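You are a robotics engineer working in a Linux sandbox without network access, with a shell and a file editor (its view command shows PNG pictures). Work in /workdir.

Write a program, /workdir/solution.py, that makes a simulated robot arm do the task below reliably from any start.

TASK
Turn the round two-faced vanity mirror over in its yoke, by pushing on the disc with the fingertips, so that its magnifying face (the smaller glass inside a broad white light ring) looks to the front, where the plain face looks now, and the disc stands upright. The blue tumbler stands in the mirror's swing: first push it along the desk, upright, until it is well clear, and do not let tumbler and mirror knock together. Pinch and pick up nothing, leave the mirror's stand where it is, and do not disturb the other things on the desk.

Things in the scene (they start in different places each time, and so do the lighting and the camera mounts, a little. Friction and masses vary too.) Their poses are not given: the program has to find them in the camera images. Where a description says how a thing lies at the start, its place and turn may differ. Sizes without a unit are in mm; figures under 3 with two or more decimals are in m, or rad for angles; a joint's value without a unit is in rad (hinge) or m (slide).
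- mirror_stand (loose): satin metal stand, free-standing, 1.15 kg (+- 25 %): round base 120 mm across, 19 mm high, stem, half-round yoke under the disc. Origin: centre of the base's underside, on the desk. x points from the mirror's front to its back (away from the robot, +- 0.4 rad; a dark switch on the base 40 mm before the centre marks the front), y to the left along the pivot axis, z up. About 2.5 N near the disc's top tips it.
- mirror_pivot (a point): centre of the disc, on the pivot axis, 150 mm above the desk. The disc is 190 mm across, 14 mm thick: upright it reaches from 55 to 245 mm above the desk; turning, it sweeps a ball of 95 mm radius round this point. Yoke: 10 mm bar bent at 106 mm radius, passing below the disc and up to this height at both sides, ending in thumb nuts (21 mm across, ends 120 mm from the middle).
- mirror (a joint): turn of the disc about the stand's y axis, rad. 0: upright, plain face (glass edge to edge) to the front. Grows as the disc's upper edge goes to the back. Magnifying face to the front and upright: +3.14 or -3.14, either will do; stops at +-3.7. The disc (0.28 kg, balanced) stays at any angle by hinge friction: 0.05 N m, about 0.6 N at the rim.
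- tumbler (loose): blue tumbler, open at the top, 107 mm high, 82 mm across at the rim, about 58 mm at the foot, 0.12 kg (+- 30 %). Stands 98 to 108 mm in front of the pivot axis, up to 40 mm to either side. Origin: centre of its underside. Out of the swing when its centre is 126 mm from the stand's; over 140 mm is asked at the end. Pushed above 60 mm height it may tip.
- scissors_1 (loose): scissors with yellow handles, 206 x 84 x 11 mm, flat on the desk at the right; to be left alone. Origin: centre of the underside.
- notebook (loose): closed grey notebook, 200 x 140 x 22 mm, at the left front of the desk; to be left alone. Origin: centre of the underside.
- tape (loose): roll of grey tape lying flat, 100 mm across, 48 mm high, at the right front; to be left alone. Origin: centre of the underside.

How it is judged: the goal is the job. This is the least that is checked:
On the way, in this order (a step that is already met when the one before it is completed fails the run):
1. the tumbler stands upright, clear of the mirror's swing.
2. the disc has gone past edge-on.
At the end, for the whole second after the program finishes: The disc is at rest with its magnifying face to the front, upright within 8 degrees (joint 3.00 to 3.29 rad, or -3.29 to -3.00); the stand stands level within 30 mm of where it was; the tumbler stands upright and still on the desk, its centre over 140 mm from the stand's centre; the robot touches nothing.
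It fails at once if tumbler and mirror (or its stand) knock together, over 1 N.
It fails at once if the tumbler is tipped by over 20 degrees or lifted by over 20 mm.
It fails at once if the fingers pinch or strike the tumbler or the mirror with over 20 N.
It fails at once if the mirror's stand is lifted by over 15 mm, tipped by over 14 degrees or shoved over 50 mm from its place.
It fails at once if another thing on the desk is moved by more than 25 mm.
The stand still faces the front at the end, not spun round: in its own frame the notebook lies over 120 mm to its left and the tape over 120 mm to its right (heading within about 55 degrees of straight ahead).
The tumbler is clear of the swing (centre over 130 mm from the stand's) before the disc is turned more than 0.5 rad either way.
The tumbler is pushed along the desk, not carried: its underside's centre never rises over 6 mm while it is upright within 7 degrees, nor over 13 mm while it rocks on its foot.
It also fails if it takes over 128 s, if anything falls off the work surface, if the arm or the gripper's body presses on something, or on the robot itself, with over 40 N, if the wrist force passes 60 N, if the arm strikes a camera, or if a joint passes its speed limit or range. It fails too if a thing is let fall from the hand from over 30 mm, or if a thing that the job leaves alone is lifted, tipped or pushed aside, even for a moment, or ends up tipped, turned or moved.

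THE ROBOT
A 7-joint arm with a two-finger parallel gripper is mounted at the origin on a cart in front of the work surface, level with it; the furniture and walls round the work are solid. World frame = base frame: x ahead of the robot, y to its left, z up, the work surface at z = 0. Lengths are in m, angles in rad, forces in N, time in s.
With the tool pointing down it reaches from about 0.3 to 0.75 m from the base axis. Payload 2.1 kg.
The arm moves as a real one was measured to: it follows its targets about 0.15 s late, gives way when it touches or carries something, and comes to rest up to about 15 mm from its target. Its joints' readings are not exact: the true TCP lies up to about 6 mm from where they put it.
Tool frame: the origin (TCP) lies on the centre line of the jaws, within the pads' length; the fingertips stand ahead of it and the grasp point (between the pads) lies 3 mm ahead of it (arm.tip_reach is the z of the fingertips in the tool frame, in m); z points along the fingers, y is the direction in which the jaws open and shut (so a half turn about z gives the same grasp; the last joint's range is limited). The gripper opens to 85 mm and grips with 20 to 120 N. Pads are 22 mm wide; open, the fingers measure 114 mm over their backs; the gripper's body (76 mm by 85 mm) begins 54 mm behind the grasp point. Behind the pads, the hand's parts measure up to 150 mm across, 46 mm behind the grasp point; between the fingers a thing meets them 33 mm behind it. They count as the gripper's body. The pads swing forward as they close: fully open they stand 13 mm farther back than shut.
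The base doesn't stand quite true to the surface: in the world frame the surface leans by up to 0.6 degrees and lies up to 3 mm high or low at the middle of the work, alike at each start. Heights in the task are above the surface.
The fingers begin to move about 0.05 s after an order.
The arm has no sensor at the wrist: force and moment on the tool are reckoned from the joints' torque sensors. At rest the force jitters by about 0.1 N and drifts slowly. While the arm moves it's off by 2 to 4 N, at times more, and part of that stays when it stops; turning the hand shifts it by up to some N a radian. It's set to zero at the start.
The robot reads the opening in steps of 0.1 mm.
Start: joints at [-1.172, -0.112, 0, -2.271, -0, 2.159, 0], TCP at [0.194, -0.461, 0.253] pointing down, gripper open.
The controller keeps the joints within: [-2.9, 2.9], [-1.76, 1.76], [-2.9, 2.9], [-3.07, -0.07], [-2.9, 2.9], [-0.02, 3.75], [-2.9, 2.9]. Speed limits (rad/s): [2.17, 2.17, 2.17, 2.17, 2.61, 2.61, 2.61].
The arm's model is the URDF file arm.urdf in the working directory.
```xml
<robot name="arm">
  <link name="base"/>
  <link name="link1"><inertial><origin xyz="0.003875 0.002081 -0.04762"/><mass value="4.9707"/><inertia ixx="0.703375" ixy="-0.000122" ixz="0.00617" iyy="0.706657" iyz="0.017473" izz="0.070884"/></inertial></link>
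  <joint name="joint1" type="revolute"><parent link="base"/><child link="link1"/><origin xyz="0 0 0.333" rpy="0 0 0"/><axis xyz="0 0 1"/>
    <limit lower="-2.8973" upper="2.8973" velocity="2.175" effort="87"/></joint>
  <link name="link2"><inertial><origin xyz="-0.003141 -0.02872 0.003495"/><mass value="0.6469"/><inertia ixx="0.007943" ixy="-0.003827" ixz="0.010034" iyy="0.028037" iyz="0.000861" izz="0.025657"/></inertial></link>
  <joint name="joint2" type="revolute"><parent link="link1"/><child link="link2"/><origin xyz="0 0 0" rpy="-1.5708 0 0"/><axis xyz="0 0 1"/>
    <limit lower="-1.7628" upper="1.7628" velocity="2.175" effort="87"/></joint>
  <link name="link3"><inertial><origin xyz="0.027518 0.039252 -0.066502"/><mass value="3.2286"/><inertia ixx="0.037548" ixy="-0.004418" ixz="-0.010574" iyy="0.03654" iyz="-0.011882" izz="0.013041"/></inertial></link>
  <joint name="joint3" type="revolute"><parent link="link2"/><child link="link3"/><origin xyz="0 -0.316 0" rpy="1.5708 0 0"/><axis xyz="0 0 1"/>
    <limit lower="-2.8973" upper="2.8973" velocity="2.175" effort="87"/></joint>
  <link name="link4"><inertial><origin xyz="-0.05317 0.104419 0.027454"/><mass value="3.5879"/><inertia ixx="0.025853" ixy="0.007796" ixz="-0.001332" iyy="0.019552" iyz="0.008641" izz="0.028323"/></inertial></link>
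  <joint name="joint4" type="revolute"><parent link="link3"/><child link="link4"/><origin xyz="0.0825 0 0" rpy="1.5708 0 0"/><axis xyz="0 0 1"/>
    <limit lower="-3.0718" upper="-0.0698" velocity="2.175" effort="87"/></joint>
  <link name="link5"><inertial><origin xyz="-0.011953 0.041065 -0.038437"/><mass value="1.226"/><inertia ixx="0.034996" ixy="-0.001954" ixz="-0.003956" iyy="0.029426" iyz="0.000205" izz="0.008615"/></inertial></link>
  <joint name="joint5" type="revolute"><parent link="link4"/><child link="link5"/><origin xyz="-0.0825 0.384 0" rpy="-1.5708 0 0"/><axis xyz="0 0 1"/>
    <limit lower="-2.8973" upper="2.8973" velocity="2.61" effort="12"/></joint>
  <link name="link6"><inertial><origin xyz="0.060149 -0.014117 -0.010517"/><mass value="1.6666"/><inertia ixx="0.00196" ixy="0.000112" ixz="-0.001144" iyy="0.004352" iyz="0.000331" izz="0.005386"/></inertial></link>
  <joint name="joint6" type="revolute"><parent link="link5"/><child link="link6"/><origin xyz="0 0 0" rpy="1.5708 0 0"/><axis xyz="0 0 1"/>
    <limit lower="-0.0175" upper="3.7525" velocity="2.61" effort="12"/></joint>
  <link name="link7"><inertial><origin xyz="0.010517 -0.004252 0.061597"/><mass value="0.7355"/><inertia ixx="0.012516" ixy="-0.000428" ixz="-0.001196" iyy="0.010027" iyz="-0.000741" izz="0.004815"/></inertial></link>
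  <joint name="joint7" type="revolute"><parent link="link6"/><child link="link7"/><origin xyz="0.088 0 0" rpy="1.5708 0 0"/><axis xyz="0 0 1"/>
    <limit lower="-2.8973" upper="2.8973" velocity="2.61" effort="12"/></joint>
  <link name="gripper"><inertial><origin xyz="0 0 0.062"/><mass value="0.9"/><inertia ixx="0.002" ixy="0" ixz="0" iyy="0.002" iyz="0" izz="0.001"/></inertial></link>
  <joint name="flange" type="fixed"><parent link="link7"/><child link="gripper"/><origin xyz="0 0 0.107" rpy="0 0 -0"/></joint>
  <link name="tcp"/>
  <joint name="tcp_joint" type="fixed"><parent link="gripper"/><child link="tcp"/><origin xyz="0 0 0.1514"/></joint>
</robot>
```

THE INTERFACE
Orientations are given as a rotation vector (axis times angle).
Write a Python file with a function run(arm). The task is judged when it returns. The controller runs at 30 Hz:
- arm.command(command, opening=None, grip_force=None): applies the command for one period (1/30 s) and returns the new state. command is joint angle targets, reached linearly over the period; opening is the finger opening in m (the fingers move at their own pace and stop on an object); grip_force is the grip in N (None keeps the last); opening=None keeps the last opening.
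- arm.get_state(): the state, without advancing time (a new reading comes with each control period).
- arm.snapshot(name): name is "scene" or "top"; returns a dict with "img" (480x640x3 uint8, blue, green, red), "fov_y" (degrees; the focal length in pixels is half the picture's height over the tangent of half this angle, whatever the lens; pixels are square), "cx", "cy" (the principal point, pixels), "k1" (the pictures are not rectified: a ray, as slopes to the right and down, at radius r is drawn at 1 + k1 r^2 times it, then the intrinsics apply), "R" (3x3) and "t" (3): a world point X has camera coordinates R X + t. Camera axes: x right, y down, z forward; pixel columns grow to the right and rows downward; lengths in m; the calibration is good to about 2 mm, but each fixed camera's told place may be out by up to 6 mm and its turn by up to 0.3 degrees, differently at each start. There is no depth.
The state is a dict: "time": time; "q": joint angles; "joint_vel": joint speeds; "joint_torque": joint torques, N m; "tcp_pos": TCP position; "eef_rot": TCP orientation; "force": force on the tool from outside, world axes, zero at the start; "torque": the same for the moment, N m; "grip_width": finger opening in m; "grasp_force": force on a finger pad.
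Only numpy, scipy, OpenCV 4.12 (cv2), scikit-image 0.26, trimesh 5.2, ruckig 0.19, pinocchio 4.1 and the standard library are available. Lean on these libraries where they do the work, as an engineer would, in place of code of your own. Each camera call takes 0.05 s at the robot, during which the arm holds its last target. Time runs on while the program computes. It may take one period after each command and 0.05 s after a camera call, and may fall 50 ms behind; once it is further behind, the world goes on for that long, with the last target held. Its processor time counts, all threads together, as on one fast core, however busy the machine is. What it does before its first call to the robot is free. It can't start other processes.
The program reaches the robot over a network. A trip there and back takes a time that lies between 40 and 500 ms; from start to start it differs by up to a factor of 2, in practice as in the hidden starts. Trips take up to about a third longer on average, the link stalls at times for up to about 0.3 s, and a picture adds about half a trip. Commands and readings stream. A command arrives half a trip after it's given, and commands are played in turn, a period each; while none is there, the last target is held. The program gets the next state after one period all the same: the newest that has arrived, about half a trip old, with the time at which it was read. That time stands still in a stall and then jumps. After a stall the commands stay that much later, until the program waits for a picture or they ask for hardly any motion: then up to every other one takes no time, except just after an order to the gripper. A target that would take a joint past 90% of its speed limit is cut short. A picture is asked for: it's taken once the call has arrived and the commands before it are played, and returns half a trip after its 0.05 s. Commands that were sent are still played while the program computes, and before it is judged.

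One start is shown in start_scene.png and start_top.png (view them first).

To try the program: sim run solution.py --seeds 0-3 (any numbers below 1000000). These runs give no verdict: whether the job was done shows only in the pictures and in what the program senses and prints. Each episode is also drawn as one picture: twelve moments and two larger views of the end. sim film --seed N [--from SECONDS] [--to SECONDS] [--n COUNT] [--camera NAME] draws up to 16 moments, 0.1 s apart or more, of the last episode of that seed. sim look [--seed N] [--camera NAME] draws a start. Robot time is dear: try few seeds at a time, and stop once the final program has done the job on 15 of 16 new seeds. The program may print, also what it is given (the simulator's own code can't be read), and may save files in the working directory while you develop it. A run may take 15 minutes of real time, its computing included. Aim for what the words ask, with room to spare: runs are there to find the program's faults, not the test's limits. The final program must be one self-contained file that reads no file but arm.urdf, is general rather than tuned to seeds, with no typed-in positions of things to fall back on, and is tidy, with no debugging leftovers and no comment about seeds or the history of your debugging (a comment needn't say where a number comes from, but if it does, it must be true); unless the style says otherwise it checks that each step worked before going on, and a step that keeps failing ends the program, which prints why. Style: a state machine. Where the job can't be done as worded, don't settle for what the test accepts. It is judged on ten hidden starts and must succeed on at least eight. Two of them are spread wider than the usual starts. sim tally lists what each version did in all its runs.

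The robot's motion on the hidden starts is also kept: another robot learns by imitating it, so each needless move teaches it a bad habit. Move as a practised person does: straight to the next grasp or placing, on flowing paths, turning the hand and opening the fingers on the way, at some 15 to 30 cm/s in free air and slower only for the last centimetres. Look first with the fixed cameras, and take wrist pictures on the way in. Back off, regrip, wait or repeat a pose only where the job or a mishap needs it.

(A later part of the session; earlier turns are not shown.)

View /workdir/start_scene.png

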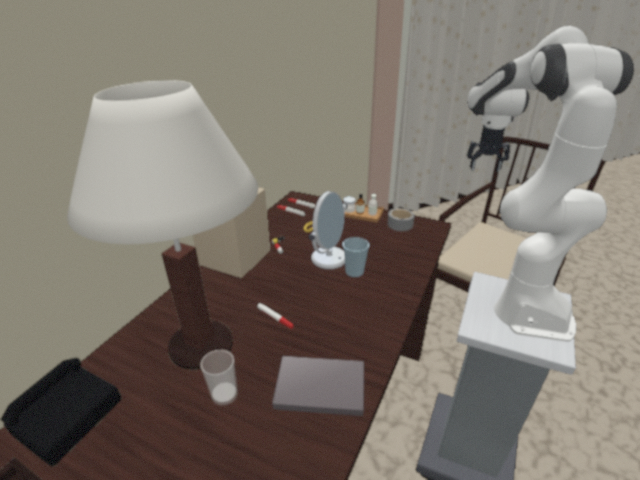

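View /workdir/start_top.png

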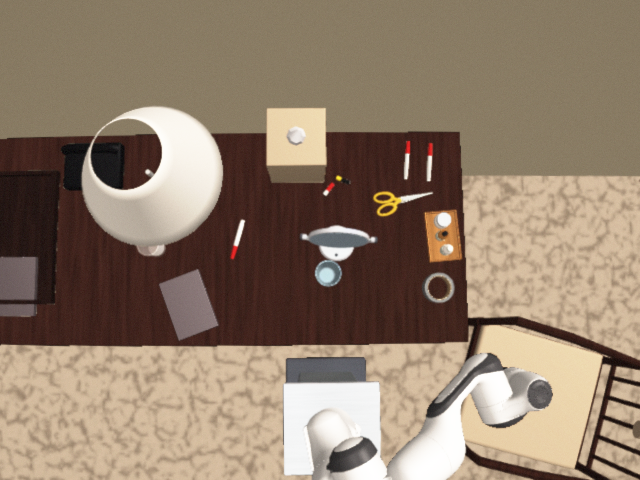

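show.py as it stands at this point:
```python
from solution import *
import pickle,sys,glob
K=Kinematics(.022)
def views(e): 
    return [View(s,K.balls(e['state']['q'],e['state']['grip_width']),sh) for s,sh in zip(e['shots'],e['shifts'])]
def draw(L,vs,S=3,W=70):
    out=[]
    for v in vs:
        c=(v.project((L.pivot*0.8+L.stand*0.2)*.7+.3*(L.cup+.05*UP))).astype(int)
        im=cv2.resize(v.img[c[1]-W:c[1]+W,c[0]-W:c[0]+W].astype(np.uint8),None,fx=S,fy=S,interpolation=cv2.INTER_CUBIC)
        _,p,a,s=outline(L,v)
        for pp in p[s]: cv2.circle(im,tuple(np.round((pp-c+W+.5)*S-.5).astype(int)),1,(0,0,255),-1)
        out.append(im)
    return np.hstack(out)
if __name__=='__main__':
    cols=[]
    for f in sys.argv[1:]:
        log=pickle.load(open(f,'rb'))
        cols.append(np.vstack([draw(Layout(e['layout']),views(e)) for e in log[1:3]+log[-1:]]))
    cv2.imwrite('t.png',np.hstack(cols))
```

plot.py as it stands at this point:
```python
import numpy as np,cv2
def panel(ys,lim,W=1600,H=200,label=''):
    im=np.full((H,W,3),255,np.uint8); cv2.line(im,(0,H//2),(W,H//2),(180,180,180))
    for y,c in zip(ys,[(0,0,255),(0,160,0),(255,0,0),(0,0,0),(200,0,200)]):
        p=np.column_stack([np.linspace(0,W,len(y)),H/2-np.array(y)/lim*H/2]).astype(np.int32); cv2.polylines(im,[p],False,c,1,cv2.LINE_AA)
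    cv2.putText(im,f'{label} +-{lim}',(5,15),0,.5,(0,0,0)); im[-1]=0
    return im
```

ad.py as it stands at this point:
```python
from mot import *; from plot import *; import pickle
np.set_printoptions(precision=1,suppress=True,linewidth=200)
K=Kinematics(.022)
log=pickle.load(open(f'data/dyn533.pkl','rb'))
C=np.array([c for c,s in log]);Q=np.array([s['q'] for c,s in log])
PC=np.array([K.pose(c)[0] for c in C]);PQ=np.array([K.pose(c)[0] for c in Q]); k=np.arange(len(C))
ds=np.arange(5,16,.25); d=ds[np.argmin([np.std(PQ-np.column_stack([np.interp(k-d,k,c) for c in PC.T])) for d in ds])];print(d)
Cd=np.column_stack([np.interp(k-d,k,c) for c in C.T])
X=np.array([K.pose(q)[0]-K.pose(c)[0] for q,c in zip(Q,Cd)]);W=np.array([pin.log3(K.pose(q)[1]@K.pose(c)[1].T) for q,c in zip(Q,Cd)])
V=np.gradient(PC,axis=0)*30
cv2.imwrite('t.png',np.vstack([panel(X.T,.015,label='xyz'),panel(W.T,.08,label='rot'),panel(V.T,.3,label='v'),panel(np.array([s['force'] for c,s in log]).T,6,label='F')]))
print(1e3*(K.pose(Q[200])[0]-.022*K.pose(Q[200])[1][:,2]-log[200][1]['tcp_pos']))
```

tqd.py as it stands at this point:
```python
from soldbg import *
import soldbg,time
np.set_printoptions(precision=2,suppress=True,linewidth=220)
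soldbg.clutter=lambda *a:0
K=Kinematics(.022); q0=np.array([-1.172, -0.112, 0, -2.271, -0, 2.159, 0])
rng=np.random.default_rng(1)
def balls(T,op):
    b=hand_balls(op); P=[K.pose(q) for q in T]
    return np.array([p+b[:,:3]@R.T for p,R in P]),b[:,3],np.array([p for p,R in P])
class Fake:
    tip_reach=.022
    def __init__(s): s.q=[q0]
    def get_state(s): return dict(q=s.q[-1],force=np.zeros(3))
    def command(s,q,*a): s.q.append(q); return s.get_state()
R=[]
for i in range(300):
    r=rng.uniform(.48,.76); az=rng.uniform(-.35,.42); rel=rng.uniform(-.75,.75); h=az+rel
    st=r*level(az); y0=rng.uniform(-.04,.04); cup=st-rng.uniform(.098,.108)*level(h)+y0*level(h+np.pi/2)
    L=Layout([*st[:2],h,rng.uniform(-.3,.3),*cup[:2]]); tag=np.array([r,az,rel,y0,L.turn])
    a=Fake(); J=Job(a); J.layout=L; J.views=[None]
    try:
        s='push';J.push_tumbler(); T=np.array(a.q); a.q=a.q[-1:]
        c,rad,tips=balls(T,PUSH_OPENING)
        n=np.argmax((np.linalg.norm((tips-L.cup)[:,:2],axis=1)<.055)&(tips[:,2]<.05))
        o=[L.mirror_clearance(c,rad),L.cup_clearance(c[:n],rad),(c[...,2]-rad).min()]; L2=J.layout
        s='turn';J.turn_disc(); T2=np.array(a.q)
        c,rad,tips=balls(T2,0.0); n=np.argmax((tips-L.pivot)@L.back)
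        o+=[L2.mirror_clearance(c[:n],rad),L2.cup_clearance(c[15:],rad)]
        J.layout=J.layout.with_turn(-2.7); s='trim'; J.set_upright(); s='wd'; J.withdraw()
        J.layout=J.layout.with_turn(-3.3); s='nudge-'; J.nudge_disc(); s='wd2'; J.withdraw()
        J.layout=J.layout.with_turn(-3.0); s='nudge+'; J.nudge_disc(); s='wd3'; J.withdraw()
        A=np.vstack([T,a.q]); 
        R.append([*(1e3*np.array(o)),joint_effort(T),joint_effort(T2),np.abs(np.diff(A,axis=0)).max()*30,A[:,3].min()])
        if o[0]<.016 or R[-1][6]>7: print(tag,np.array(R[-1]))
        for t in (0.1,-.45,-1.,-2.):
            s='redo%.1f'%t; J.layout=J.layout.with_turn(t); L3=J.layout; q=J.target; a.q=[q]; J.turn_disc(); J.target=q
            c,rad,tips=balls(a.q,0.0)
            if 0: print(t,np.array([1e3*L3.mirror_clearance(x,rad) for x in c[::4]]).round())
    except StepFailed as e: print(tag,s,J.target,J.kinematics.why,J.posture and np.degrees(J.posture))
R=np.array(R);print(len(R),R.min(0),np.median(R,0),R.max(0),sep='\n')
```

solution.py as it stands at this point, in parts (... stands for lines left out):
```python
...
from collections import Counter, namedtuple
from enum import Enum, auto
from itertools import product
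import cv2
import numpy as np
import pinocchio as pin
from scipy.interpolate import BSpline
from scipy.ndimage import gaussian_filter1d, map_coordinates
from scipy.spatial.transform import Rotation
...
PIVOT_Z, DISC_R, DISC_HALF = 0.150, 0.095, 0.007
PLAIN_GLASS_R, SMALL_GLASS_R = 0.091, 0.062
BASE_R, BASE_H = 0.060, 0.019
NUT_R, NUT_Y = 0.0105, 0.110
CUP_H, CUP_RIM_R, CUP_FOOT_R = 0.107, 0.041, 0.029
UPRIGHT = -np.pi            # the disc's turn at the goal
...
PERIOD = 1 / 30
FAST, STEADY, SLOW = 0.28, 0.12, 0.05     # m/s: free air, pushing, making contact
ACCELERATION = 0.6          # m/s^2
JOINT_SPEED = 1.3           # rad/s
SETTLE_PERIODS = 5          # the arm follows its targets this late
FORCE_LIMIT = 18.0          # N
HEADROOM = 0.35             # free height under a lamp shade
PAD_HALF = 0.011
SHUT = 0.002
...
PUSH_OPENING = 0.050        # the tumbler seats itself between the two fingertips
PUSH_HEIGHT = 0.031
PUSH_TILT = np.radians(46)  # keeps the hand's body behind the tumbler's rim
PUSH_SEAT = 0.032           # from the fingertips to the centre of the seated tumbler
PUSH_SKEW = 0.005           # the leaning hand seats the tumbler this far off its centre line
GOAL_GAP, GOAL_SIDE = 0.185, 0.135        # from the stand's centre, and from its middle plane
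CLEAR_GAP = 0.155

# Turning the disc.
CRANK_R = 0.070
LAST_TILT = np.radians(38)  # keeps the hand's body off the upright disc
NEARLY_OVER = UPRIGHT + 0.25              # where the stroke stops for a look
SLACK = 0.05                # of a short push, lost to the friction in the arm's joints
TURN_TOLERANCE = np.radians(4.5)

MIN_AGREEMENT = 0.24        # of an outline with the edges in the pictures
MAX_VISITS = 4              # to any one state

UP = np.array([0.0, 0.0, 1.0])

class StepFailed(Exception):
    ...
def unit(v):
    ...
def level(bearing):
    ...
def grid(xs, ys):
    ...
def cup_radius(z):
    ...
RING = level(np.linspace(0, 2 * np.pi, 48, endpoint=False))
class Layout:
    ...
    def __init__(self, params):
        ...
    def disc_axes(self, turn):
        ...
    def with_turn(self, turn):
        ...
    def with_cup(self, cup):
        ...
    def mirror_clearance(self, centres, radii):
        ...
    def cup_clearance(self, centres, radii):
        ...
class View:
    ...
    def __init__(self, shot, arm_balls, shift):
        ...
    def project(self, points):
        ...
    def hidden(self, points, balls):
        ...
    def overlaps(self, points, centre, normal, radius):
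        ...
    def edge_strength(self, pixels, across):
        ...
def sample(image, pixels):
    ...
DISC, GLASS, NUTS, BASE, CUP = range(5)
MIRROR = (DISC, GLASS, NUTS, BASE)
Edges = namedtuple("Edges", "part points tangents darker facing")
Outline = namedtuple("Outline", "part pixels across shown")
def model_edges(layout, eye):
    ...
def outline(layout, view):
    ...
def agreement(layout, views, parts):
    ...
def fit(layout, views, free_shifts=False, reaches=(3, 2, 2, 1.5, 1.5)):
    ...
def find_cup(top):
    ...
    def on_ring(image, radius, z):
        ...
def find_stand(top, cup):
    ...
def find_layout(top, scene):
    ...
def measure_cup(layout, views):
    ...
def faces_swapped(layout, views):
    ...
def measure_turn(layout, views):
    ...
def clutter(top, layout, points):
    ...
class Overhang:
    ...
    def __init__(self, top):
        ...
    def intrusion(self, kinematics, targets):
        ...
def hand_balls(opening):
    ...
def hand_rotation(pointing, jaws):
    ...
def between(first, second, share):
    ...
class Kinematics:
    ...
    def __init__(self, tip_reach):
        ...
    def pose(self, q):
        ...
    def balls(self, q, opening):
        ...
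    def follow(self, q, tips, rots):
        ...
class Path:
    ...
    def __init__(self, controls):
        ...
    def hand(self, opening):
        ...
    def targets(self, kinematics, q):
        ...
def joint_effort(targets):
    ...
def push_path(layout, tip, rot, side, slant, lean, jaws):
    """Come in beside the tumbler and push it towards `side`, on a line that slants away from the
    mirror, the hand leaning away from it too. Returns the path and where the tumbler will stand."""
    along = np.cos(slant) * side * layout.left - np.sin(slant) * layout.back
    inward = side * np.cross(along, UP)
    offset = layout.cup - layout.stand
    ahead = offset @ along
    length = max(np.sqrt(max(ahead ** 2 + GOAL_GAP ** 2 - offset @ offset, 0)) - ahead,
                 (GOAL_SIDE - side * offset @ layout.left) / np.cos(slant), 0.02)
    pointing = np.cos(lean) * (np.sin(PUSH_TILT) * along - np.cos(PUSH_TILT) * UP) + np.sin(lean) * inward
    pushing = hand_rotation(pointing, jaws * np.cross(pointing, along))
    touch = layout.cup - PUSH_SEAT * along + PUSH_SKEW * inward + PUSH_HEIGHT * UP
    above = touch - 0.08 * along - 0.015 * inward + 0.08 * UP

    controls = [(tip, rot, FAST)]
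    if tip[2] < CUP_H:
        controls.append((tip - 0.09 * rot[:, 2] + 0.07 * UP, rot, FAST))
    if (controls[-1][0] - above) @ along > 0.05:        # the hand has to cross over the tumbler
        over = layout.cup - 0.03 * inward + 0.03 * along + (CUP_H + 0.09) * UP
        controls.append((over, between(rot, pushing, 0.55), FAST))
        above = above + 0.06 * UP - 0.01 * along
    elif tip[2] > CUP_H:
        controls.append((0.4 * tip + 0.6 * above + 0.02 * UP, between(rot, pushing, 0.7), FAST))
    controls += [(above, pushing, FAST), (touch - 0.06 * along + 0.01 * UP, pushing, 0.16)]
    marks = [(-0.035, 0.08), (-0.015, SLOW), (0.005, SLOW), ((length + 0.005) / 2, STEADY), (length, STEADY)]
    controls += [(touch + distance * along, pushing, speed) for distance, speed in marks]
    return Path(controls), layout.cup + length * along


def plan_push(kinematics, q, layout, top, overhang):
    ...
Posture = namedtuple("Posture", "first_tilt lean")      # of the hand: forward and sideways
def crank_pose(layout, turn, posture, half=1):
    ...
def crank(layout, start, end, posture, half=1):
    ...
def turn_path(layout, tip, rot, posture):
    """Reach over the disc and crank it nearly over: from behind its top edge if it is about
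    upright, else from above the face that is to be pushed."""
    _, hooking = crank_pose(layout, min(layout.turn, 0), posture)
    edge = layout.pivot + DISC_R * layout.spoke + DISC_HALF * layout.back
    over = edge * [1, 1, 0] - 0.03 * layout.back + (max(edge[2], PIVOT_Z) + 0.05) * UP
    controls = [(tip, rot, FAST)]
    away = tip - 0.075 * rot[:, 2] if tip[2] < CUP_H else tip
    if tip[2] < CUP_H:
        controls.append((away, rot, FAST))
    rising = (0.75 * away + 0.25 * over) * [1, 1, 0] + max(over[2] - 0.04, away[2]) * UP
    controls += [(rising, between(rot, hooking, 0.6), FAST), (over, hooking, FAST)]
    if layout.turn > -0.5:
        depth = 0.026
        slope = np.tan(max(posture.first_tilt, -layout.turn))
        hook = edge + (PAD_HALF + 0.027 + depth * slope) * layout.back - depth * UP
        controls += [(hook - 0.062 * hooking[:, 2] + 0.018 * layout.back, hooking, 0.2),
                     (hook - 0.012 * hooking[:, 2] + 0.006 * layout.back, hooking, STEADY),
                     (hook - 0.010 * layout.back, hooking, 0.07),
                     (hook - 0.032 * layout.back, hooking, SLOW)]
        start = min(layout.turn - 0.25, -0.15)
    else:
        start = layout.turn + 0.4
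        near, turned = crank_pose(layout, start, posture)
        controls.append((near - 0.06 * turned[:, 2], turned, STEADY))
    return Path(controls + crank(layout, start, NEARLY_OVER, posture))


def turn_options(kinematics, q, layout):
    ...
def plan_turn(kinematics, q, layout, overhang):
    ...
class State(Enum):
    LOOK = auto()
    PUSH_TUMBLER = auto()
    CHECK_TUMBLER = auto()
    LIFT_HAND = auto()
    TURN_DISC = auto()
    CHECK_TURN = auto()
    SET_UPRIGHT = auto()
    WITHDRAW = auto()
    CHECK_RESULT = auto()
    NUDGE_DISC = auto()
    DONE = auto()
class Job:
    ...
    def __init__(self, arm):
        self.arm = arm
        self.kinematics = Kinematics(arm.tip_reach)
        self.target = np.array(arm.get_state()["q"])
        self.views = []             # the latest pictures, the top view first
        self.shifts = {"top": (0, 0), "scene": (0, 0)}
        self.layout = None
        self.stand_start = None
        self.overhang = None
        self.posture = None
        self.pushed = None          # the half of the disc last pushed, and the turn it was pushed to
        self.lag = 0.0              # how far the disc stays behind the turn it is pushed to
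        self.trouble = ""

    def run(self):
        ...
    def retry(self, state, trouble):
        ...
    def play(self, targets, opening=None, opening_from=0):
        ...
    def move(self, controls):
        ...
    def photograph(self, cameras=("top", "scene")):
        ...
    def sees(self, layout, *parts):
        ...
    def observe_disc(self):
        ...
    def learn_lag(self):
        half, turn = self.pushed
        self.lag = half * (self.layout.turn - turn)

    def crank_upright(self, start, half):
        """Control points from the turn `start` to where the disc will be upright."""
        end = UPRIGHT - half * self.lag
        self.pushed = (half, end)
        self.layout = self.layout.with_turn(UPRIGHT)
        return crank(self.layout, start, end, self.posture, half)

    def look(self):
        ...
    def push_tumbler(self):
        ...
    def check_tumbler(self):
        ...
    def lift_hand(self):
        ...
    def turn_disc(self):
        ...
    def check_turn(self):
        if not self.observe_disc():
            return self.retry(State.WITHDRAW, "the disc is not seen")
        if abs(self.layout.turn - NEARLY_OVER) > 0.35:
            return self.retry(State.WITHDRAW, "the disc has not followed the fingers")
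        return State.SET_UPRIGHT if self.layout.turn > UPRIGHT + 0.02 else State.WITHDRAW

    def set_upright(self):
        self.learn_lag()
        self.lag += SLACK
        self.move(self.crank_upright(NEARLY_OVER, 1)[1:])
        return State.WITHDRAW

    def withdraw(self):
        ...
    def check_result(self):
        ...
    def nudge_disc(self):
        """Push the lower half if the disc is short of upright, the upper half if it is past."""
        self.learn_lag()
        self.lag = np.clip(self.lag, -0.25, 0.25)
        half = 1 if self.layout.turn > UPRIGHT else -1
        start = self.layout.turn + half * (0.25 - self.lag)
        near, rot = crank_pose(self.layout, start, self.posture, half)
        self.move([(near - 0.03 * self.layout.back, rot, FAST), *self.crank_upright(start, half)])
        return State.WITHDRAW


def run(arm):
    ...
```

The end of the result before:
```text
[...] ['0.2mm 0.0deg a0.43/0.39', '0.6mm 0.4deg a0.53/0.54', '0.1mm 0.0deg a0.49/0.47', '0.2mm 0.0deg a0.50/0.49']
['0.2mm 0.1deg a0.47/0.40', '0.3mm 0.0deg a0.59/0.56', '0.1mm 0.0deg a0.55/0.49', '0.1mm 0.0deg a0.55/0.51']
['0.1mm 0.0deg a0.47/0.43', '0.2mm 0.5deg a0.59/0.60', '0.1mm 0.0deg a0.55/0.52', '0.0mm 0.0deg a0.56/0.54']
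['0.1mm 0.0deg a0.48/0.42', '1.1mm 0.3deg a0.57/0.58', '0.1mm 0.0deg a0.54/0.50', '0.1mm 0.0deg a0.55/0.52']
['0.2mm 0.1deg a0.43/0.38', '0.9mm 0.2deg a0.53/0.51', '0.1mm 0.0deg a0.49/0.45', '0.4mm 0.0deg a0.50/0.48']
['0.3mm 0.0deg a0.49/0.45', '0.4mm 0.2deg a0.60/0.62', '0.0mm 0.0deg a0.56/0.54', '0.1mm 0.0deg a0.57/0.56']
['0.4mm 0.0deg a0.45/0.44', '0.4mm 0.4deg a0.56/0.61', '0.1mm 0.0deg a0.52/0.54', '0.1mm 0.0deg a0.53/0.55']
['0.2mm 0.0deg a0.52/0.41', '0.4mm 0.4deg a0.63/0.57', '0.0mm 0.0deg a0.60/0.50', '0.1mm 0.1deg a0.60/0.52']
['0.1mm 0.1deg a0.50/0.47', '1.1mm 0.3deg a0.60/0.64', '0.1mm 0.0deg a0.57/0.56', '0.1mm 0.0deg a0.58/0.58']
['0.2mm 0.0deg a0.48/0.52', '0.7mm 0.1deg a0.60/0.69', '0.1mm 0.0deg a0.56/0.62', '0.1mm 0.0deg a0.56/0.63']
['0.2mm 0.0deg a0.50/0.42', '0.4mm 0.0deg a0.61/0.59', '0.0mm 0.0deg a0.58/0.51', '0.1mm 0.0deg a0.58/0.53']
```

```bash
cd /workdir; (cat solution.py wrap.py; cat <<'E'
SLACK=0.24
GOAL_GAP,GOAL_SIDE=0.13,0.06
_pt=Job.push_tumbler
def _p(self):
    global GOAL_GAP,GOAL_SIDE
    r=_pt(self); GOAL_GAP,GOAL_SIDE=0.185,0.135; return r
Job.push_tumbler=_p
E
) > f1.py
(cat solution.py wrap.py; cat <<'E'
_n=Counter()
_sees=Job.sees
def _s2(self,L,*parts):
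    if parts==(CUP,):
        _n['cup']+=1
        if _n['cup'] in (2,3): return False
    return _sees(self,L,*parts)
Job.sees=_s2
_play=Job.play
def _p2(self,T,opening=None,opening_from=0):
    if opening==SHUT and not _n['cut']:
        _n['cut']=1; T=T[:-38]
    return _play(self,T,opening,opening_from)
Job.play=_p2
E
) > f2.py; sim run f1.py --seeds 16; sim run f2.py --seeds 17
```

```text
seed 16: ran (32.55 s, 2.1 s of it while the program computed)
  peaks (forces smoothed over 0.04 s; joint_speed as a share of its limit): {'wrist_N': 1.87, 'joint_speed': 0.5}
  printed:
      1.3 look [ 0.547 -0.113 -0.384 -0.205  0.438 -0.11 ]  agr 0.40 0.51 err [-0. -0.  0.]
    Going to PUSH_TUMBLER: the tumbler is still too near the mirror.
      6.3 check_tumbler [ 0.547 -0.113 -0.382 -0.204  0.414 -0.14 ] d [-0.   0.1  0.1  0.1 -7.   1.6] agr 0.75 0.64 err [-0.7 -0.2 -4.9]
          inward err -7.1
     10.2 check_tumbler [ 0.547 -0.113 -0.382 -0.203  0.375 -0.198] d [-0.  -0.  -0.   0.  -8.2  0.3] agr 0.75 0.67 err [-0.3 -1.3 -3.8]
          inward err -7.8
     16.3 check_turn [ 0.547 -0.113 -0.382 -2.731  0.374 -0.197] d [-0.6 -0.2  0.   9.2 -0.3  0.8] agr 0.55 0.54 err [-6.   1.6 -5.6]
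    Going to NUDGE_DISC: the disc is -12.6 degrees from upright.
     19.6 check_result [ 0.547 -0.114 -0.383 -3.361  0.375 -0.197] d [  0.8  -0.4  -0.  -12.6   0.4  -0. ] agr 0.50 0.51 err [ 1.6 -2.2 -0.2]
    Going to NUDGE_DISC: the disc is +6.1 degrees from upright.
     23.5 check_result [ 0.547 -0.113 -0.382 -3.036  0.375 -0.197] d [-0.9  0.2  0.   6.1 -0.1 -0.1] agr 0.45 0.51 err [ 4.5 -0.4 -0.5]
    Going to NUDGE_DISC: the disc is +5.4 degrees from upright.
     27.6 check_result [ 0.547 -0.113 -0.38  -3.047  0.375 -0.197] d [0.2 0.2 0.1 5.4 0.  0.1] agr 0.48 0.51 err [ 1.5 -2.6  0. ]
     31.1 check_result [ 0.547 -0.113 -0.381 -3.088  0.375 -0.197] d [ 0.1  0.1 -0.   3.1  0.1 -0. ] agr 0.49 0.51 err [ 1.4 -2.9 -0. ]
    Done: the disc is +3.1 degrees from upright, the tumbler 191 mm from the stand.
seed 16 drawn, picture: /workdir/pics/film_26_16.png
1 run
seed 17: ran (26.36 s, 2.13 s of it while the program computed)
  peaks (forces smoothed over 0.04 s; joint_speed as a share of its limit): {'wrist_N': 1.73, 'joint_speed': 0.44}
  printed:
      1.4 look [ 0.602 -0.062  0.213  0.171  0.501 -0.093]  agr 0.50 0.58 err [-0.  0. -0.]
    Going to LIFT_HAND: the tumbler is not seen standing upright.
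      8.4 check_tumbler [ 0.602 -0.062  0.213  0.171  0.43   0.038] d [0. 0. 0. 0. 0. 0.] agr 0.49 0.45 err [-0.6 -0.4 -2.8]
          inward err 0.0
     10.7 check_tumbler [ 0.602 -0.062  0.218  0.166  0.428  0.041] d [ 0.   0.5  0.3 -0.3 -2.2  3. ] agr 0.71 0.63 err [-2.1  2.9 -1.9]
          inward err -1.5
    Going to WITHDRAW: the disc has not followed the fingers.
     15.3 check_turn [ 0.603 -0.062  0.198 -1.519  0.429  0.041] d [ 0.3 -0.5 -1.2 78.6  0.8 -0.2] agr 0.43 0.45 err [ 0.3 -1.3 -4.3]
    Going to TURN_DISC: the disc is not turned over.
     17.7 check_result [ 0.603 -0.063  0.199 -1.523  0.429  0.04 ] d [-0.1 -0.3  0.1 -0.2  0.2 -0.9] agr 0.42 0.57 err [ 1.2 -5.2 -4.2]
     21.6 check_turn [ 0.602 -0.063  0.213 -2.768  0.429  0.04 ] d [-0.6 -0.   0.8  7.1  0.2 -0.2] agr 0.43 0.58 err [-6.2 -1.7 -5.5]
     24.9 check_result [ 0.603 -0.062  0.207 -3.154  0.429  0.04 ] d [ 0.6  0.7 -0.3 -0.7 -0.   0.1] agr 0.37 0.57 err [ 3.5 -2.4 -3.1]
    Done: the disc is -0.7 degrees from upright, the tumbler 202 mm from the stand.
seed 17 drawn, picture: /workdir/pics/film_27_17.png
1 run
```

```bash
cd /workdir; python - <<'E'
s=open('solution.py').read()
def rep(a,b):
    global s
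    assert s.count(a)==1,a
    s=s.replace(a,b)
rep("self.lag = 0.0              # how far the disc stays behind the turn it is pushed to","self.lags = {}              # for each half: how far the disc stays behind the turn it is pushed to")
rep("        self.lag = half * (self.layout.turn - turn)","        self.lags[half] = np.clip(half * (self.layout.turn - turn), -MAX_LAG, MAX_LAG)")
rep("end = UPRIGHT - half * self.lag","end = UPRIGHT - half * self.lags[half]")
rep("self.lag += SLACK","self.lags[1] += SLACK")
rep("NEARLY_OVER) > 0.35","NEARLY_OVER) > MAX_LAG")
rep("TURN_TOLERANCE =","MAX_LAG = 0.35              # a disc farther than this from the fingers has lost them\nTURN_TOLERANCE =")
rep('''        self.lag = np.clip(self.lag, -0.25, 0.25)
''','''        self.lags.setdefault(-1, self.lags[1] / 2)
''')
rep("(0.25 - self.lag)","(0.25 - self.lags[half])")
rep('''    away = tip - 0.075 * rot[:, 2] if tip[2] < CUP_H else tip
    if tip[2] < CUP_H:
        controls.append((away, rot, FAST))
''','''    if tip[2] < CUP_H:
        controls.append((tip - 0.075 * rot[:, 2], rot, FAST))
    away = controls[-1][0]
''')
open('solution.py','w').write(s)
E
sed -n 1,60p solution.py; sed -n '/^class State/,$p' solution.py; awk 'length>120' solution.py; python -m pyflakes solution.py 2>&1 | head; sed -i 's/range(300)/range(60)/; s/J.views=\[None\]/J.views=[None]; J.overhang=type("O",(),{"intrusion":lambda *a:0})()/; s/soldbg/solution/g; s/J.kinematics.why/e/' tqd.py; OMP_NUM_THREADS=1 python tqd.py
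```

```text
"""Turn a two-faced vanity mirror over, after pushing a tumbler out of its swing.

A model of mirror and tumbler is fitted to the edges in both fixed cameras. Two fingertips
push the tumbler aside. The shut fingers then reach behind the disc's top edge and draw it
forward, down and under in one stroke, like a crank. The stroke stops a little short, the
disc's angle is measured, and the rest is pushed from that measurement.
"""
from collections import Counter, namedtuple
from enum import Enum, auto
from itertools import product

import cv2
import numpy as np
import pinocchio as pin
from scipy.interpolate import BSpline
from scipy.ndimage import gaussian_filter1d, map_coordinates
from scipy.spatial.transform import Rotation

# The things (m, rad).
PIVOT_Z, DISC_R, DISC_HALF = 0.150, 0.095, 0.007
PLAIN_GLASS_R, SMALL_GLASS_R = 0.091, 0.062
BASE_R, BASE_H = 0.060, 0.019
NUT_R, NUT_Y = 0.0105, 0.110
CUP_H, CUP_RIM_R, CUP_FOOT_R = 0.107, 0.041, 0.029
UPRIGHT = -np.pi            # the disc's turn at the goal

# Motion.
PERIOD = 1 / 30
FAST, STEADY, SLOW = 0.28, 0.12, 0.05     # m/s: free air, pushing, making contact
ACCELERATION = 0.6          # m/s^2
JOINT_SPEED = 1.3           # rad/s
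SETTLE_PERIODS = 5          # the arm follows its targets this late
FORCE_LIMIT = 18.0          # N
HEADROOM = 0.35             # free height under a lamp shade
PAD_HALF = 0.011
SHUT = 0.002

# Pushing the tumbler.
PUSH_OPENING = 0.050        # the tumbler seats itself between the two fingertips
PUSH_HEIGHT = 0.031
PUSH_TILT = np.radians(46)  # keeps the hand's body behind the tumbler's rim
PUSH_SEAT = 0.032           # from the fingertips to the centre of the seated tumbler
PUSH_SKEW = 0.005           # the leaning hand seats the tumbler this far off its centre line
GOAL_GAP, GOAL_SIDE = 0.185, 0.135        # from the stand's centre, and from its middle plane
CLEAR_GAP = 0.155

# Turning the disc.
CRANK_R = 0.070
LAST_TILT = np.radians(38)  # keeps the hand's body off the upright disc
NEARLY_OVER = UPRIGHT + 0.25              # where the stroke stops for a look
SLACK = 0.05                # of a short push, lost to the friction in the arm's joints
MAX_LAG = 0.35              # a disc farther than this from the fingers has lost them
TURN_TOLERANCE = np.radians(4.5)

MIN_AGREEMENT = 0.24        # of an outline with the edges in the pictures
MAX_VISITS = 4              # to any one state

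UP = np.array([0.0, 0.0, 1.0])


class State(Enum):
    LOOK = auto()
    PUSH_TUMBLER = auto()
    CHECK_TUMBLER = auto()
    LIFT_HAND = auto()
    TURN_DISC = auto()
    CHECK_TURN = auto()
    SET_UPRIGHT = auto()
    WITHDRAW = auto()
    CHECK_RESULT = auto()
    NUDGE_DISC = auto()
    DONE = auto()


class Job:
    """The state machine. Each state has a method of its name that returns the next state."""

    def __init__(self, arm):
        self.arm = arm
        self.kinematics = Kinematics(arm.tip_reach)
        self.target = np.array(arm.get_state()["q"])
        self.views = []             # the latest pictures, the top view first
        self.shifts = {"top": (0, 0), "scene": (0, 0)}
        self.layout = None
        self.stand_start = None
        self.overhang = None
        self.posture = None
        self.pushed = None          # the half of the disc last pushed, and the turn it was pushed to
        self.lags = {}              # for each half: how far the disc stays behind the turn it is pushed to
        self.trouble = ""

    def run(self):
        state, visits = State.LOOK, Counter()
        try:
            while state is not State.DONE:
                visits[state] += 1
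                if visits[state] > MAX_VISITS:
                    raise StepFailed(f"tried {MAX_VISITS} times, but {self.trouble}")
                state = getattr(self, state.name.lower())()
        except StepFailed as reason:
            print(f"Stopped at {state.name}: {reason}.")
        else:
            print(f"Done: the disc is {np.degrees(self.layout.turn - UPRIGHT):+.1f} degrees from upright, "
                  f"the tumbler {1000 * self.layout.gap:.0f} mm from the stand.")

    def retry(self, state, trouble):
        self.trouble = trouble
        print(f"Going to {state.name}: {trouble}.")
        return state

    def play(self, targets, opening=None, opening_from=0):
        """Stream joint targets, let the arm catch up, and back off if it runs into something."""
        targets = np.vstack([targets, [targets[-1]] * SETTLE_PERIODS])
        for i, self.target in enumerate(targets):
            state = self.arm.command(self.target, opening if i == opening_from else None, 20.0)
            if np.linalg.norm(state["force"]) > FORCE_LIMIT:
                for back in targets[max(i - 30, 0):i][::-1]:
                    self.arm.command(back)
                raise StepFailed("the hand ran into something")

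    def move(self, controls):
        """Move from the present target along the control points."""
        start = (*self.kinematics.pose(self.target), controls[0][2])
        targets = Path([start, *controls]).targets(self.kinematics, self.target)
        if targets is None:
            raise StepFailed("the move is out of the arm's reach")
        self.play(targets)

    def photograph(self, cameras=("top", "scene")):
        shots = {name: self.arm.snapshot(name) for name in cameras}
        state = self.arm.get_state()
        balls = self.kinematics.balls(np.array(state["q"]), state["grip_width"])
        self.views = [View(shot, balls, self.shifts[name]) for name, shot in shots.items()]

    def sees(self, layout, *parts):
        return agreement(layout, self.views, parts) > MIN_AGREEMENT

    def observe_disc(self):
        """Measure the disc's turn and make sure that the stand has stayed; False if not seen."""
        self.photograph()
        seen = measure_turn(self.layout, self.views)
        if not self.sees(seen, DISC, GLASS):
            return False
        if np.linalg.norm(seen.stand - self.stand_start) > 0.025:
            raise StepFailed("the mirror's stand has been shoved")
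        self.layout = seen
        return True

    def learn_lag(self):
        half, turn = self.pushed
        self.lags[half] = np.clip(half * (self.layout.turn - turn), -MAX_LAG, MAX_LAG)

    def crank_upright(self, start, half):
        """Control points from the turn `start` to where the disc will be upright."""
        end = UPRIGHT - half * self.lags[half]
        self.pushed = (half, end)
        self.layout = self.layout.with_turn(UPRIGHT)
        return crank(self.layout, start, end, self.posture, half)

    def look(self):
        self.photograph()
        self.layout = find_layout(*self.views)
        if not (self.sees(self.layout, *MIRROR) and self.sees(self.layout, CUP)):
            return self.retry(State.LOOK, "mirror and tumbler are not found in the pictures")
        self.shifts = {name: view.shift for name, view in zip(self.shifts, self.views)}
        self.stand_start = self.layout.stand
        self.overhang = Overhang(self.views[0])
        return State.PUSH_TUMBLER

    def push_tumbler(self):
        targets, goal = plan_push(self.kinematics, self.target, self.layout, self.views[0], self.overhang)
        self.play(targets, PUSH_OPENING, opening_from=10)
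        self.layout = self.layout.with_cup(goal)
        return State.CHECK_TUMBLER

    def check_tumbler(self):
        for cameras in (("top",), ("top", "scene")):
            self.photograph(cameras)
            seen = measure_cup(self.layout, self.views)
            if self.sees(seen, CUP):
                break
        else:
            hand_is_low = self.kinematics.pose(self.target)[0][2] < CUP_H
            return self.retry(State.LIFT_HAND if hand_is_low else State.CHECK_TUMBLER,
                              "the tumbler is not seen standing upright")
        self.layout = seen
        if seen.gap < CLEAR_GAP:
            return self.retry(State.PUSH_TUMBLER, "the tumbler is still too near the mirror")
        return State.TURN_DISC

    def lift_hand(self):
        tip, rot = self.kinematics.pose(self.target)
        _, hooking = crank_pose(self.layout, 0, Posture(np.radians(8), 0))
        high = self.layout.pivot - 0.08 * self.layout.back + 0.1 * UP
        self.move([(tip - 0.09 * rot[:, 2], rot, FAST), (high, between(rot, hooking, 0.7), FAST)])
        return State.CHECK_TUMBLER

    def turn_disc(self):
        targets, self.posture = plan_turn(self.kinematics, self.target, self.layout, self.overhang)
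        self.play(targets, SHUT, opening_from=20)
        self.pushed = (1, NEARLY_OVER)
        self.layout = self.layout.with_turn(NEARLY_OVER)
        return State.CHECK_TURN

    def check_turn(self):
        if not self.observe_disc():
            return self.retry(State.WITHDRAW, "the disc is not seen")
        if abs(self.layout.turn - NEARLY_OVER) > MAX_LAG:
            return self.retry(State.WITHDRAW, "the disc has not followed the fingers")
        return State.SET_UPRIGHT if self.layout.turn > UPRIGHT + 0.02 else State.WITHDRAW

    def set_upright(self):
        self.learn_lag()
        self.lags[1] += SLACK
        self.move(self.crank_upright(NEARLY_OVER, 1)[1:])
        return State.WITHDRAW

    def withdraw(self):
        tip, rot = self.kinematics.pose(self.target)
        _, steeper = crank_pose(self.layout, -2.4, self.posture)
        self.move([(tip - 0.03 * self.layout.back + 0.01 * UP, rot, FAST),
                   (tip - 0.06 * self.layout.back + 0.05 * UP, steeper, FAST)])
        return State.CHECK_RESULT

    def check_result(self):
        if not self.observe_disc():
            return self.retry(State.CHECK_RESULT, "the disc is not seen")
        off = self.layout.turn - UPRIGHT
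        if off > 0.45:
            return self.retry(State.TURN_DISC, "the disc is not turned over")
        if abs(off) > TURN_TOLERANCE:
            return self.retry(State.NUDGE_DISC, f"the disc is {np.degrees(off):+.1f} degrees from upright")
        if self.layout.gap < CLEAR_GAP - 0.01:
            raise StepFailed("the tumbler has come near the mirror again")
        return State.DONE

    def nudge_disc(self):
        """Push the lower half if the disc is short of upright, the upper half if it is past."""
        self.learn_lag()
        self.lags.setdefault(-1, self.lags[1] / 2)
        half = 1 if self.layout.turn > UPRIGHT else -1
        start = self.layout.turn + half * (0.25 - self.lags[half])
        near, rot = crank_pose(self.layout, start, self.posture, half)
        self.move([(near - 0.03 * self.layout.back, rot, FAST), *self.crank_upright(start, half)])
        return State.WITHDRAW


def run(arm):
    Job(arm).run()
[ 0.75  0.21  0.06 -0.02  0.28] [15.92 24.04 15.88 30.12 19.06  3.87  3.55  1.3  -2.51]
[ 0.67  0.18 -0.5  -0.04  0.28] [13.15 24.67 15.88 34.5  19.34  4.43  3.21  1.06 -2.55]
60
[13.15 20.63  9.12 22.49 16.75  1.82  2.99  0.87 -2.92]
[22.4  24.81 15.88 35.41 19.03  2.85  4.15  1.3  -2.59]
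[29.73 25.55 15.89 40.15 19.48  5.22  6.25  1.51 -2.27]
```

```bash
cd /workdir; python - <<'E'
s=open('solution.py').read()
s=s.replace('''        for i, self.target in enumerate(targets):
            state = self.arm.command(self.target, opening if i == opening_from else None, 20.0)
''','''        self.target = targets[-1]
        for i, target in enumerate(targets):
            state = self.arm.command(target, opening if i == opening_from else None, GRIP_FORCE)
''').replace("PAD_HALF = 0.011\nSHUT = 0.002\n","GRIP_FORCE = 20.0           # N, the least there is; nothing is gripped\nPAD_HALF = 0.011            # half the width of a finger pad\nSHUT = 0.002                # opening of the shut fingers\n")
open('solution.py','w').write(s)
E
sim run solution.py --seeds 100-107
```

```text
seed 100: ran (18.75 s, 1.34 s of it while the program computed)
  peaks (forces smoothed over 0.04 s; joint_speed as a share of its limit): {'wrist_N': 1.78, 'joint_speed': 0.5}
  printed:
    Done: the disc is +0.5 degrees from upright, the tumbler 182 mm from the stand.
seed 101: ran (17.84 s, 1.13 s of it while the program computed)
  peaks (forces smoothed over 0.04 s; joint_speed as a share of its limit): {'wrist_N': 2.11, 'joint_speed': 0.4}
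  printed:
    Done: the disc is -0.6 degrees from upright, the tumbler 184 mm from the stand.
seed 102: ran (20.22 s, 1.89 s of it while the program computed)
  peaks (forces smoothed over 0.04 s; joint_speed as a share of its limit): {'wrist_N': 2.19, 'joint_speed': 0.5}
  printed:
    Done: the disc is -0.5 degrees from upright, the tumbler 189 mm from the stand.
seed 103: ran (18.37 s, 1.1 s of it while the program computed)
  peaks (forces smoothed over 0.04 s; joint_speed as a share of its limit): {'wrist_N': 1.6, 'joint_speed': 0.5}
  printed:
    Done: the disc is -0.4 degrees from upright, the tumbler 181 mm from the stand.
seed 104: ran (19.0 s, 1.68 s of it while the program computed)
  peaks (forces smoothed over 0.04 s; joint_speed as a share of its limit): {'wrist_N': 1.91, 'joint_speed': 0.47}
  printed:
    Done: the disc is +0.4 degrees from upright, the tumbler 189 mm from the stand.
seed 105: ran (19.76 s, 1.25 s of it while the program computed)
  peaks (forces smoothed over 0.04 s; joint_speed as a share of its limit): {'wrist_N': 1.63, 'joint_speed': 0.43}
  printed:
    Done: the disc is +0.0 degrees from upright, the tumbler 180 mm from the stand.
seed 106: ran (19.53 s, 1.68 s of it while the program computed)
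  peaks (forces smoothed over 0.04 s; joint_speed as a share of its limit): {'wrist_N': 4.49, 'joint_speed': 0.5}
  printed:
    Done: the disc is -0.7 degrees from upright, the tumbler 189 mm from the stand.
seed 107: ran (18.15 s, 1.37 s of it while the program computed)
  peaks (forces smoothed over 0.04 s; joint_speed as a share of its limit): {'wrist_N': 4.0, 'joint_speed': 0.5}
  printed:
    Done: the disc is -0.7 degrees from upright, the tumbler 192 mm from the stand.
seed 100 drawn, picture: /workdir/pics/film_35_100.png
seed 101 drawn, picture: /workdir/pics/film_35_101.png
seed 102 drawn, picture: /workdir/pics/film_35_102.png
seed 103 drawn, picture: /workdir/pics/film_35_103.png
seed 104 drawn, picture: /workdir/pics/film_35_104.png
seed 105 drawn, picture: /workdir/pics/film_35_105.png
seed 106 drawn, picture: /workdir/pics/film_35_106.png
seed 107 drawn, picture: /workdir/pics/film_35_107.png
8 run
```

```bash
cd /workdir; cat solution.py wrap.py > dev.py; rm data/run_*; sim run dev.py --seeds 106-107 | grep -v drawn; cat > ad.py <<'E'
from show import *; from plot import *
P=[]
for f in sorted(glob.glob('data/run_*')):
    l=pickle.load(open(f,'rb')); tr=l[0]['traj']; L=Layout(l[0]['layout'])
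    Q=[s['q'] for q,s in tr]; b=hand_balls(.05); F=gaussian_filter1d(np.array([s['force'] for q,s in tr]),1.,axis=0)
    X=np.array([K.pose(q)[0] for q in Q]); C=np.array([K.pose(q)[0]+b[:,:3]@K.pose(q)[1].T for q in Q])
    clr=[L.mirror_clearance(c,b[:,3]) for c in C]; low=(C[...,2]-b[:,3]).min(1)
    print(f,low.min(),min(clr[:140]),len(Q))
    P+=[panel(F.T,6,label=f+' F'),panel([(X-L.pivot)@L.back,(X-L.pivot)@L.left,X[:,2]],.3,label='back left z'),panel([clr,low],.05,label='clr low')]
cv2.imwrite('t.png',np.vstack(P))
E
python ad.py
```

View /workdir/t.png

```text
seed 106: ran (19.49 s, 1.62 s of it while the program computed)
  peaks (forces smoothed over 0.04 s; joint_speed as a share of its limit): {'wrist_N': 4.33, 'joint_speed': 0.48}
  printed:
      1.5 look [ 0.536 -0.13  -0.414  0.002  0.435 -0.118]  agr 0.37 0.60 err [-0. -0. -0.]
      7.7 check_tumbler [ 0.536 -0.13  -0.411 -0.002  0.369 -0.224] d [ 0.1 -0.   0.1 -0.3 -6.8 -2.2] agr 0.64 0.71 err [-0.2 -0.7 -4.5]
          inward err -5.4
     14.5 check_turn [ 0.537 -0.13  -0.408 -2.748  0.371 -0.222] d [ 0.8 -0.2  0.2  8.2  2.8  2.5] agr 0.50 0.59 err [-6.1  1.6 -5.5]
     18.0 check_result [ 0.537 -0.13  -0.411 -3.154  0.371 -0.222] d [-0.2  0.1 -0.1 -0.7  0.   0.1] agr 0.44 0.56 err [ 1.4 -3.1 -0.2]
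    Done: the disc is -0.7 degrees from upright, the tumbler 189 mm from the stand.
seed 107: ran (18.15 s, 1.37 s of it while the program computed)
  peaks (forces smoothed over 0.04 s; joint_speed as a share of its limit): {'wrist_N': 3.84, 'joint_speed': 0.5}
  printed:
      1.1 look [ 0.581 -0.07   0.249 -0.018  0.491 -0.128]  agr 0.54 0.54 err [ 0.  0. -0.]
      6.9 check_tumbler [ 0.581 -0.07   0.247 -0.03   0.494 -0.247] d [ -0.1   0.2  -0.1  -0.7 -12.9  -7.5] agr 0.77 0.73 err [-5.  -1.1 -0.4]
          inward err -14.4
     13.7 check_turn [ 0.582 -0.07   0.253 -2.721  0.495 -0.241] d [0.3 0.  0.4 9.8 0.7 6.5] agr 0.49 0.55 err [-5.9 -2.4 -6.1]
     16.8 check_result [ 0.582 -0.07   0.249 -3.153  0.494 -0.241] d [ 0.6  0.1 -0.2 -0.7 -0.4 -0.2] agr 0.38 0.43 err [ 1.1  2.8 -0. ]
    Done: the disc is -0.7 degrees from upright, the tumbler 192 mm from the stand.
2 run
data/run_054_-013.pkl 0.009335669579137933 0.013686282896832977 374
data/run_058_-007.pkl 0.013244700043526673 0.020418241026491295 388
```

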